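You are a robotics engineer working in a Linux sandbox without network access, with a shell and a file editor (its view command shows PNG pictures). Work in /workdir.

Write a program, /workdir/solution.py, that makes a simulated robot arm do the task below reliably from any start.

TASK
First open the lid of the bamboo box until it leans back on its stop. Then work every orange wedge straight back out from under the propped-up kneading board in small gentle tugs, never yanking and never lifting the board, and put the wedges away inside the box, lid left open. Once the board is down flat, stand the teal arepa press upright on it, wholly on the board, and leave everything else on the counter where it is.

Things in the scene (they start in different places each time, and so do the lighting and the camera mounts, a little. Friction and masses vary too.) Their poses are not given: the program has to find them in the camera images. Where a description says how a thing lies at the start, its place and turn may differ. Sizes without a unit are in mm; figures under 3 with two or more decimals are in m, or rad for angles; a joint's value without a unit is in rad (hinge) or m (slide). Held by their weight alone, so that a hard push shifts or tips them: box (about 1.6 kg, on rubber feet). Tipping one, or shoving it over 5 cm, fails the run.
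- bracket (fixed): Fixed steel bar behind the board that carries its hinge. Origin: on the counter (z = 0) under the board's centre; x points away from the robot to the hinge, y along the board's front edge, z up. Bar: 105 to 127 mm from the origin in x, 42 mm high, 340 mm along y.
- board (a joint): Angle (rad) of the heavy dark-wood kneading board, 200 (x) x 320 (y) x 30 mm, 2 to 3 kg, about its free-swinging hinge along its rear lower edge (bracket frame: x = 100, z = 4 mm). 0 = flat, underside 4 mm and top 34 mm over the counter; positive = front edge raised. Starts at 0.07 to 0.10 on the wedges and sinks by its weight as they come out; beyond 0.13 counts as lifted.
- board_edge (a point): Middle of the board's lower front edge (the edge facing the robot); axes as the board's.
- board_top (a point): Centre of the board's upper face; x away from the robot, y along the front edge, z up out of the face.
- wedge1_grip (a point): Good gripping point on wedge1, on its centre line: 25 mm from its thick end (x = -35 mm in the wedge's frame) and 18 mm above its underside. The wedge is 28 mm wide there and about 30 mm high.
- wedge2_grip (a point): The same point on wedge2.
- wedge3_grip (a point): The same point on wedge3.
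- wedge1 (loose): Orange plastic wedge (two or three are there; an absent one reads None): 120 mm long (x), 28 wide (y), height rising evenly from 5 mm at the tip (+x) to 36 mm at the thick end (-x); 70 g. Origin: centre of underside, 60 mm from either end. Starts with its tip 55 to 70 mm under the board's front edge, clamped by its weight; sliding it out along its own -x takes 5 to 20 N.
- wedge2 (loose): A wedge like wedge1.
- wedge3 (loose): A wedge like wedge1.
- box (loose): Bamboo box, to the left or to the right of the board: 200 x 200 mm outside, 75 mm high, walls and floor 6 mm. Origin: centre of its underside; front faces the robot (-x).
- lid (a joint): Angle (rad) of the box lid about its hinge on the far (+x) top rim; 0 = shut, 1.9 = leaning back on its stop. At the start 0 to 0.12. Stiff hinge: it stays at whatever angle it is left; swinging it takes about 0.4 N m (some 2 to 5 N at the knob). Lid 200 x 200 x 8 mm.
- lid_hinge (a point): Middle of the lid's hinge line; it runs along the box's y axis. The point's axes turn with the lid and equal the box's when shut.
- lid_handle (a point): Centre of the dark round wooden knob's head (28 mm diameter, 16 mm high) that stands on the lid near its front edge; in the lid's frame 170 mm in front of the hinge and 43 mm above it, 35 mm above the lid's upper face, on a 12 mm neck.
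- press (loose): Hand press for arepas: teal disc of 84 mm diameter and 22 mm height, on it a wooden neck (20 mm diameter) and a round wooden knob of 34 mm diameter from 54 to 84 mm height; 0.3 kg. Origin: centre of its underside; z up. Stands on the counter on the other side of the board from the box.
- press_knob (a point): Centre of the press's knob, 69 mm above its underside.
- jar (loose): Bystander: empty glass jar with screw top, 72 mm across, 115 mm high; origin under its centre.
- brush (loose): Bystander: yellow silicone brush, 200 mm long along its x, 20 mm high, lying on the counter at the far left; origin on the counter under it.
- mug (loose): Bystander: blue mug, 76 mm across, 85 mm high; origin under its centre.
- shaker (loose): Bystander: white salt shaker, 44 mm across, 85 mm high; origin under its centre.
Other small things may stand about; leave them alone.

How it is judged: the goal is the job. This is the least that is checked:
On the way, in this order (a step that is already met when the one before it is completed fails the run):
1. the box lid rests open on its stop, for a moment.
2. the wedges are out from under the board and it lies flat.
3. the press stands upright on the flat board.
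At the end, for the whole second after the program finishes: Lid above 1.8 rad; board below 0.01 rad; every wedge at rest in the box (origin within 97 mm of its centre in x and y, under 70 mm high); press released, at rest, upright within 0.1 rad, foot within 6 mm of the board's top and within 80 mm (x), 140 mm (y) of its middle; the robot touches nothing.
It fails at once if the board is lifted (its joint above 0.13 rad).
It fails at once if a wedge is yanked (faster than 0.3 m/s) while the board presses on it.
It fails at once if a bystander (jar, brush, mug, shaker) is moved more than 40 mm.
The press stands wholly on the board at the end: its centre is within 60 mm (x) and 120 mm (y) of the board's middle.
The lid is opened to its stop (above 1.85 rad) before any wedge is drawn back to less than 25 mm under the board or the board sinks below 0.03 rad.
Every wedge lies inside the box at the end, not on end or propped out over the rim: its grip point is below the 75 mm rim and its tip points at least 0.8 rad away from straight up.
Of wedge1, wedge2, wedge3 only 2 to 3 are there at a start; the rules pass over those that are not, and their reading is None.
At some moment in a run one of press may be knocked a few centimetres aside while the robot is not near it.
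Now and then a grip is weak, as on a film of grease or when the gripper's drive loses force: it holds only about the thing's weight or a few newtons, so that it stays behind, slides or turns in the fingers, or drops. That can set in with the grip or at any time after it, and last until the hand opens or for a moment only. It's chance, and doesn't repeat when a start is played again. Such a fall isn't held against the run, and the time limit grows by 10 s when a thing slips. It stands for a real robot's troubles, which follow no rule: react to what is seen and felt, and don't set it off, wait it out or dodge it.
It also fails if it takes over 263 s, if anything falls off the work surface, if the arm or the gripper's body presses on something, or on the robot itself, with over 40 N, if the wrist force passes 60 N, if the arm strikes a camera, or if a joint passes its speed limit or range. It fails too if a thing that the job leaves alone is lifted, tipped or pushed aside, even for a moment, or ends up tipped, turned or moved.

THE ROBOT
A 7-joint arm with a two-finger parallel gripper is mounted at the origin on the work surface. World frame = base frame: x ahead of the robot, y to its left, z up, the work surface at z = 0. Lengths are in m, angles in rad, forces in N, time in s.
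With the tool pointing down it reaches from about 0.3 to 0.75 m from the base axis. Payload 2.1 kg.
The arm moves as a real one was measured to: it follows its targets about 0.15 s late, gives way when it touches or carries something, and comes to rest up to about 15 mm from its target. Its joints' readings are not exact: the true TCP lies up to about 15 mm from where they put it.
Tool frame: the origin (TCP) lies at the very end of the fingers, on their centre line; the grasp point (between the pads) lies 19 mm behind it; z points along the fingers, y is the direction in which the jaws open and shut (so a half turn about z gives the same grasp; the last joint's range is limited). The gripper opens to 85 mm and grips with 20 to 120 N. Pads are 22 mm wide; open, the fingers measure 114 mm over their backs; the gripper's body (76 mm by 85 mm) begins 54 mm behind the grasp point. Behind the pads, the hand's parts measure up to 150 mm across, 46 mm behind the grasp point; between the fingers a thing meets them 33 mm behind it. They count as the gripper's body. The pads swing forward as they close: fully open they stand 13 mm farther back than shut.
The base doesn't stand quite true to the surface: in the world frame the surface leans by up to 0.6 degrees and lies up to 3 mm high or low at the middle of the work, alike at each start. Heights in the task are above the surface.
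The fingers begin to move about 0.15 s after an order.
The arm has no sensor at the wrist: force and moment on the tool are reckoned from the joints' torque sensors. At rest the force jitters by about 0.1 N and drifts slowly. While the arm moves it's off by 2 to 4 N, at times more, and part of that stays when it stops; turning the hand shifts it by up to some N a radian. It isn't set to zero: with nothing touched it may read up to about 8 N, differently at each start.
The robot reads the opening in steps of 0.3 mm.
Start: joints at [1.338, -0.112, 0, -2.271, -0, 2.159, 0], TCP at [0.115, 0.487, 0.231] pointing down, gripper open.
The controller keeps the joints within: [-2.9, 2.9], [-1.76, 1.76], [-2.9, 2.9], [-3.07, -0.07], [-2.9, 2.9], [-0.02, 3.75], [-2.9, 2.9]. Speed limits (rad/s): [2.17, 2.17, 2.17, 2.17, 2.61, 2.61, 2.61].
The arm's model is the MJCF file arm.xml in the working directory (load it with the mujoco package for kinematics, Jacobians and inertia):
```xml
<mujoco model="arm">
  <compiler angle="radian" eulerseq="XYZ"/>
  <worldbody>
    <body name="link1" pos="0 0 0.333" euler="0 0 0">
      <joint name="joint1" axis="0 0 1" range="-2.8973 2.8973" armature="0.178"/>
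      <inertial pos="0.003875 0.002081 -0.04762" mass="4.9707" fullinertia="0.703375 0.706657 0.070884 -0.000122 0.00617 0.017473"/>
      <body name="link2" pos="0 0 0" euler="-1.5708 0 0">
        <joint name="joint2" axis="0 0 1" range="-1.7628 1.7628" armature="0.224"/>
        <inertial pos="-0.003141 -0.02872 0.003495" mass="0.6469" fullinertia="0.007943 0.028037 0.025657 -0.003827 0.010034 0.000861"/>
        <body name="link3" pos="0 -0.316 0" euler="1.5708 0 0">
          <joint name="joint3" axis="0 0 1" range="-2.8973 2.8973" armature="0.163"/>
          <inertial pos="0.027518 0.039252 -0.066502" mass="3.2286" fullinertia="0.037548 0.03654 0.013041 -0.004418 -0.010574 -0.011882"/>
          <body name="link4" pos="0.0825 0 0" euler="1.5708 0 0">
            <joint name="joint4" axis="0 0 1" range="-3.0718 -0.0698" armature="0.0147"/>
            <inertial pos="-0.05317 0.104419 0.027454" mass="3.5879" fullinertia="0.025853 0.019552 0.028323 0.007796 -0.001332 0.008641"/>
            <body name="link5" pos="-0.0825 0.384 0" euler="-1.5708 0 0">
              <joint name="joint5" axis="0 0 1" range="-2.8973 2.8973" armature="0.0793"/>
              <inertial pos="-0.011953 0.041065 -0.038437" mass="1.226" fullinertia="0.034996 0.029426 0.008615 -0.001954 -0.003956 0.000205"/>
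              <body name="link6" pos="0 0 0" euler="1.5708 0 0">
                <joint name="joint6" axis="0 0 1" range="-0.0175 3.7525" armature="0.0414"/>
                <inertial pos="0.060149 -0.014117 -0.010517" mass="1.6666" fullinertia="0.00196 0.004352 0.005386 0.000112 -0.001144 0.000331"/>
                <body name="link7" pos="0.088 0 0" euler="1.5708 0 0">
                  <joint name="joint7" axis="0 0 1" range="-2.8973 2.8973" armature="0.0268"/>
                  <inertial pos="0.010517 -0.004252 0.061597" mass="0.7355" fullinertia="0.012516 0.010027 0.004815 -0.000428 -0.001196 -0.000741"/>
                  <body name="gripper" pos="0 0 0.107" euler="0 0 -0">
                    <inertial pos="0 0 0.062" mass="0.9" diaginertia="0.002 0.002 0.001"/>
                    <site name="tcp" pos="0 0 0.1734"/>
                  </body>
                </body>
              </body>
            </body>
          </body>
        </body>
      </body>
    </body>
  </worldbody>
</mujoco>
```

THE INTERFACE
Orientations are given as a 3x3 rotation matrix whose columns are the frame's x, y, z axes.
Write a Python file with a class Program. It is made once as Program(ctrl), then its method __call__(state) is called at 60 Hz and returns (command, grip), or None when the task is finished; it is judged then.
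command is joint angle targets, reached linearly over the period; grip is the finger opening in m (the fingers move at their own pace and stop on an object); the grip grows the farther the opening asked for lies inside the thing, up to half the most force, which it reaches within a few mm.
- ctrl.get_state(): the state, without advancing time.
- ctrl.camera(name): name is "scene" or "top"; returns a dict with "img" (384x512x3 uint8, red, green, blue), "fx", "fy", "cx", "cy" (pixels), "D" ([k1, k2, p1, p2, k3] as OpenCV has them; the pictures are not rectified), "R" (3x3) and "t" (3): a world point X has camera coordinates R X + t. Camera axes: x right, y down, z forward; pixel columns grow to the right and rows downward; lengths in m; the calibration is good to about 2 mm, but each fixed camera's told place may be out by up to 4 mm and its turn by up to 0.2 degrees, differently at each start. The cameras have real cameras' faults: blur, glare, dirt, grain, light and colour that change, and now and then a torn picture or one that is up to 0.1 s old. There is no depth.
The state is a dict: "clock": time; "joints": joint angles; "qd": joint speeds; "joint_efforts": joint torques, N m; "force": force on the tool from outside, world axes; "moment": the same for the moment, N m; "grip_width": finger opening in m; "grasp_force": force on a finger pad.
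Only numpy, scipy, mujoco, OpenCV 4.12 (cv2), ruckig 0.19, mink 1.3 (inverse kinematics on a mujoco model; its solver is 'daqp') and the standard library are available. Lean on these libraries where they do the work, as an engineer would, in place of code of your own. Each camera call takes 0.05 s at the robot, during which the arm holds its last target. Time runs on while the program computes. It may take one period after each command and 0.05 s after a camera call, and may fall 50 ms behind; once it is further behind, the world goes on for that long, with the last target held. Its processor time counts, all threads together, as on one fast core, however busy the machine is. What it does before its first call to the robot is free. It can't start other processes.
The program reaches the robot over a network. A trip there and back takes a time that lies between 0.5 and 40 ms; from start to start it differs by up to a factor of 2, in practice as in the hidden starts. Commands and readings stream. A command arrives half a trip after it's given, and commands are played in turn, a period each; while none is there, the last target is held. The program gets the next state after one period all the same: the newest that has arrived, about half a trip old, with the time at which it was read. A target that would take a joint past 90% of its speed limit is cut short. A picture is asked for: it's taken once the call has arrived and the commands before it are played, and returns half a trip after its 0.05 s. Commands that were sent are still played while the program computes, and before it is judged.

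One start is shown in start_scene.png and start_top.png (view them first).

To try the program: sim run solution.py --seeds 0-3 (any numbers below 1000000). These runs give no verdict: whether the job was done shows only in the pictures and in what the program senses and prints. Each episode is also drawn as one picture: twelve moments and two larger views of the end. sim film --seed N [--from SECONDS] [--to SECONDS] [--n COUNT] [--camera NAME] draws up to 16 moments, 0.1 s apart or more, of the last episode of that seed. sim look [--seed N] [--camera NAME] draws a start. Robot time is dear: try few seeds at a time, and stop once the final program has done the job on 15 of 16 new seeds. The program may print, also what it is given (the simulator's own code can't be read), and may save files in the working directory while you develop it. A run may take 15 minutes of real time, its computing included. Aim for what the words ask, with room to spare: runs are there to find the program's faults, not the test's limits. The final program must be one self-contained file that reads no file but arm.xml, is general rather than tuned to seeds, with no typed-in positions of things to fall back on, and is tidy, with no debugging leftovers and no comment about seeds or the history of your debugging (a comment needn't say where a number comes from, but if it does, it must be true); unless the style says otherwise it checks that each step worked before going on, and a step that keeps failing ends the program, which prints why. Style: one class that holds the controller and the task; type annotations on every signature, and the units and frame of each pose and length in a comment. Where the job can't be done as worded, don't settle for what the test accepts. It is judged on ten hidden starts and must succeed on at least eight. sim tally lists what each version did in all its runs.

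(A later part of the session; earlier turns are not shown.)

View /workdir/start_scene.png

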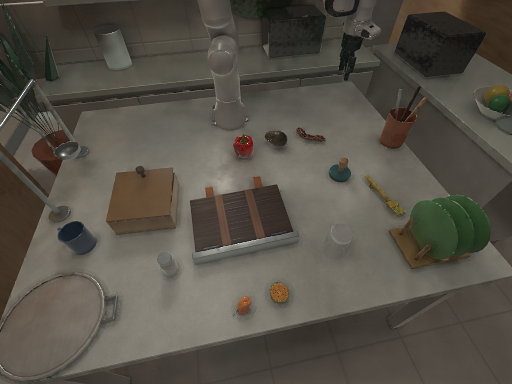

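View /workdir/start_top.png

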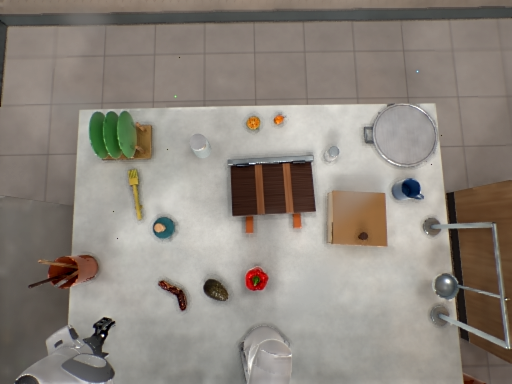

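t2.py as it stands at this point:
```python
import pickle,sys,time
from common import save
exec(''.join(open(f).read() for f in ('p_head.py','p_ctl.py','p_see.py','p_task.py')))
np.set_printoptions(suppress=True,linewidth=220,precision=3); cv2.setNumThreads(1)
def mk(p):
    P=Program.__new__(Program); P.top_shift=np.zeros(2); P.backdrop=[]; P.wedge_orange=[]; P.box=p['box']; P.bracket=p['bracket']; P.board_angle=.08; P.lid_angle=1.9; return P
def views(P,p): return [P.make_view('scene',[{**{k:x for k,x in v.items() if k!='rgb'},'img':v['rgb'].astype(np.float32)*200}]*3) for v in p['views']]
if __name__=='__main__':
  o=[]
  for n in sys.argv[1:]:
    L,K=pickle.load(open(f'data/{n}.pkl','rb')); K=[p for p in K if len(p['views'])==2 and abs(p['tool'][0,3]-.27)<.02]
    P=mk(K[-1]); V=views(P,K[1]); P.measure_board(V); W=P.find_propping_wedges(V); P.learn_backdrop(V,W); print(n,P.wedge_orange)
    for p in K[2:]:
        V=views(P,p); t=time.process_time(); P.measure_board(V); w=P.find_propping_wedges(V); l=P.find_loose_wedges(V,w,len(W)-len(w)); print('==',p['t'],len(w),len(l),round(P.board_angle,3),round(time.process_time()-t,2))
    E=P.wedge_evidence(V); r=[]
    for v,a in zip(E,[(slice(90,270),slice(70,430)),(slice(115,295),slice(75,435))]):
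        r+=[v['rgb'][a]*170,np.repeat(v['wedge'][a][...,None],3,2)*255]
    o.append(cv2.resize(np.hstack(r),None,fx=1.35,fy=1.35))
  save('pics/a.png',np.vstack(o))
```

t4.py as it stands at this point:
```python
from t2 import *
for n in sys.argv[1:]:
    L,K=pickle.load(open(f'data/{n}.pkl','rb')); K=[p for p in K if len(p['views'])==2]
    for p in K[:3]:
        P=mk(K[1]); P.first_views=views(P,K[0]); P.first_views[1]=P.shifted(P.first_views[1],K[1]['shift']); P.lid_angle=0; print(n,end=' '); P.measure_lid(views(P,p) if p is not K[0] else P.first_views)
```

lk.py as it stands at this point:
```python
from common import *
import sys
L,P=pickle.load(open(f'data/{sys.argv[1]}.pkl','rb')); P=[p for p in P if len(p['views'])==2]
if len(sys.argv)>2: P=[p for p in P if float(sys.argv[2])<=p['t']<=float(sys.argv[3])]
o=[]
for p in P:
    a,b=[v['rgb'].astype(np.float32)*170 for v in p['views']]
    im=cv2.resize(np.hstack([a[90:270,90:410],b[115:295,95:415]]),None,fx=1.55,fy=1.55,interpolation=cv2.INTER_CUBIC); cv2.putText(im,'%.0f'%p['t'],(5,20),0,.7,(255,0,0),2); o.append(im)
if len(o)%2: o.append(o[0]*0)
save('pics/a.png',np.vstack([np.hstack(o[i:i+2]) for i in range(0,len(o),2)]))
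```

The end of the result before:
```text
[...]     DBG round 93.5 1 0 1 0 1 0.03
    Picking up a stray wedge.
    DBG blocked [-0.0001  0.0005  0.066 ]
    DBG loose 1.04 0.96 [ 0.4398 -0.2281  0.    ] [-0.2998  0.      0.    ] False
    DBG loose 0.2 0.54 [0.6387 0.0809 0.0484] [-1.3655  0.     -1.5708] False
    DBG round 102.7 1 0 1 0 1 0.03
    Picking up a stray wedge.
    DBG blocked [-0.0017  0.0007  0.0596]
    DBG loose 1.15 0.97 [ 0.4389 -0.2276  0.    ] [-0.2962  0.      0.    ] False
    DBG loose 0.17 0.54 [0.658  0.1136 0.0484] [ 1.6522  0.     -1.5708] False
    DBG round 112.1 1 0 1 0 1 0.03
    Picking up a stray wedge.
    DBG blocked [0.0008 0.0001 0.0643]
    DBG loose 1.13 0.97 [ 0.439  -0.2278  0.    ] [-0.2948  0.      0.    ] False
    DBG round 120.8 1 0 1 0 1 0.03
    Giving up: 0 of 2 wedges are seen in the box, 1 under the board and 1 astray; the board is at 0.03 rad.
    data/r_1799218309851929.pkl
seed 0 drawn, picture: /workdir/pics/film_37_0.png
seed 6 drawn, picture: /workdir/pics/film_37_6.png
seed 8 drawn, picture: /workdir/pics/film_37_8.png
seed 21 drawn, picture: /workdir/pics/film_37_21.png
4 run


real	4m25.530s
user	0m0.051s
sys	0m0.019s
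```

```bash
cd /workdir; grep -E 'seed|propping|cal' o.txt | cut -c1-120 | sed -n 1,75p; cat > t5.py <<'E'
from t2 import *
def draw(v,items,c,k=4,h=60):
    u=project(v,c).astype(int); area=(slice(u[1]-h,u[1]+h),slice(u[0]-h,u[0]+h))
    im=cv2.resize(v['rgb'][area]*170,None,fx=k,fy=k,interpolation=cv2.INTER_CUBIC)
    for e in items:
        px=(project(v,e)-(area[1].start,area[0].start)+.5)*k-.5
        for p in px.mean(1)[::2]: cv2.circle(im,tuple(np.rint(p).astype(int)),1,(0,255,0),-1)
    return im
o=[]
for n in ('i21','i0'):
    L,K=pickle.load(open(f'data/{n}.pkl','rb')); K=[p for p in K if len(p['views'])==2]; P=mk(K[1]); r=[]
    V0=views(P,K[0]); V0[1]=P.shifted(V0[1],K[1]['shift'])
    for V,a in ((V0,K[1]['lid_angle']),(views(P,K[2]),1.9)):
        r+=[draw(v,[place(hinged_lid(P.box,a),LID_EDGES*(1,1,(a<1 or v is V[0]))),place(P.box,BOX_FOOT_EDGES)],place(P.box,(.05,0,.1))) for v in V]
    o.append(np.hstack(r))
o.append(np.hstack([draw(v,[place(hinged_board(P.bracket,.08),BOARD_EDGES),place(P.bracket,BRACKET_EDGES)],place(P.bracket,(-.03,0,0))) for V in (V0,views(P,K[5])) for v in V]))
save('pics/a.png',np.vstack(o))
E
python t5.py
```

View /workdir/pics/a.png

```text
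seed 21: ran (85.13 s, 1.85 s of it while the program computed)
    DBG propping [-0.159   0.1128 -0.0517] 0.967
    DBG propping [-0.1511 -0.0104  0.0269] 0.969
    DBG cal [0.4735 0.0985 0.0502] [-0.     -0.     -0.0051] [-0.0114 -0.0013] 0.7536312341690063
    DBG cal [0.4253 0.3726 0.1643] [-0.0114 -0.0013 -0.0051] [ 0.0015 -0.0011] 0.8419767022132874
seed 6: ran (188.18 s, 5.55 s of it while the program computed)
    DBG propping [-0.1614 -0.0065 -0.0661] 0.988
    DBG propping [-0.153  -0.0975  0.0205] 0.987
    DBG propping [-0.1485  0.1119 -0.0605] 0.985
    DBG cal [0.4803 0.0271 0.0504] [-0.     -0.     -0.0045] [-0.0086 -0.0006] 0.7301256060600281
    DBG cal [ 0.4541 -0.3519  0.1648] [-0.0086 -0.0006 -0.0045] [0.0077 0.0064] 0.7870522737503052
    DBG propping [-0.1612 -0.0065 -0.0604] 0.985
    DBG propping [-0.1531 -0.0976  0.0222] 0.985
    DBG propping [-0.1486  0.112  -0.0566] 0.983
    DBG propping [-0.1612 -0.0065 -0.0604] 0.985
    DBG propping [-0.1537 -0.0976  0.0225] 0.985
    DBG propping [-0.1486  0.112  -0.0625] 0.983
    DBG propping [-0.1531 -0.0974  0.0227] 0.985
    DBG propping [-0.1486  0.112  -0.0566] 0.983
    DBG propping [-0.1788 -0.0043 -0.0661] 0.987
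    DBG propping [-0.1486  0.112  -0.0591] 0.982
    DBG propping [-0.1787 -0.0043 -0.0673] 0.988
    DBG propping [-0.1492  0.1121 -0.0467] 0.982
    DBG propping [-0.1784 -0.0044 -0.0668] 0.987
    DBG propping [-0.1784 -0.0044 -0.0673] 0.987
    DBG cal [0.4283 0.4299 0.1405] [-0.008  -0.0001 -0.0045] [-0.0001 -0.0021] 0.7497125864028931
seed 0: ran (171.75 s, 5.31 s of it while the program computed)
    DBG propping [-0.15    0.0052  0.0506] 0.98
    DBG propping [-0.1504 -0.098   0.0153] 0.977
    DBG cal [ 0.4221 -0.1471  0.0506] [-0.     -0.     -0.0025] [-0.0158  0.0031] 0.6741538047790527
    DBG cal [0.4099 0.2261 0.1771] [-0.0158  0.0031 -0.0025] [ 0.0039 -0.0057] 0.6911238431930542
    DBG propping [-0.1498  0.0053  0.0461] 0.981
    DBG propping [-0.1501 -0.0978 -0.0067] 0.978
    DBG propping [-0.15    0.0052  0.0479] 0.981
    DBG propping [-0.1503 -0.098  -0.0021] 0.978
    DBG propping [-0.1498 -0.0979 -0.0025] 0.978
    DBG propping [-0.2151  0.0015  0.0579] 0.986
    DBG propping [-0.215   0.0015  0.0518] 0.987
    DBG propping [-0.2342 -0.0973  0.0186] 0.985
    DBG propping [-0.2149  0.0015  0.0532] 0.986
    DBG propping [-0.2257 -0.0691 -0.1077] 0.976
    DBG propping [-0.2149  0.0015  0.0543] 0.986
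    DBG propping [-0.2326 -0.0011  0.0763] 0.986
    DBG cal [ 0.4536 -0.4238  0.1404] [-0.0156  0.0029 -0.0025] [0.0067 0.0016] 0.7006565928459167
seed 8: ran (123.89 s, 4.67 s of it while the program computed)
    DBG propping [-0.1602  0.1108 -0.0557] 0.985
    DBG propping [-0.1562 -0.0024 -0.0827] 0.989
    DBG cal [0.3777 0.0272 0.0504] [-0.     -0.     -0.0029] [-0.0031 -0.003 ] 0.7158526182174683
    DBG cal [ 0.3901 -0.3845  0.1594] [-0.0031 -0.003  -0.0029] [0.0064 0.0094] 0.7093157768249512
    DBG propping [-0.1602  0.1107 -0.0554] 0.985
    DBG propping [-0.1561 -0.0025 -0.0767] 0.989
    DBG propping [-0.1604  0.1108 -0.0583] 0.985
    DBG propping [-0.1562 -0.0023 -0.0868] 0.989
    DBG propping [-0.1562 -0.0022 -0.0813] 0.989
    DBG propping [-0.1764  0.1096 -0.0328] 0.982
    DBG propping [-0.1764  0.1097 -0.0438] 0.982
    DBG propping [-0.1765  0.1097 -0.0403] 0.982
    DBG propping [-0.1764  0.1097 -0.0438] 0.982
    DBG propping [-0.1764  0.1097 -0.0425] 0.982
    DBG propping [-0.1765  0.1096 -0.0327] 0.983
seed 0 drawn, picture: /workdir/pics/film_37_0.png
seed 6 drawn, picture: /workdir/pics/film_37_6.png
seed 8 drawn, picture: /workdir/pics/film_37_8.png
seed 21 drawn, picture: /workdir/pics/film_37_21.png
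```

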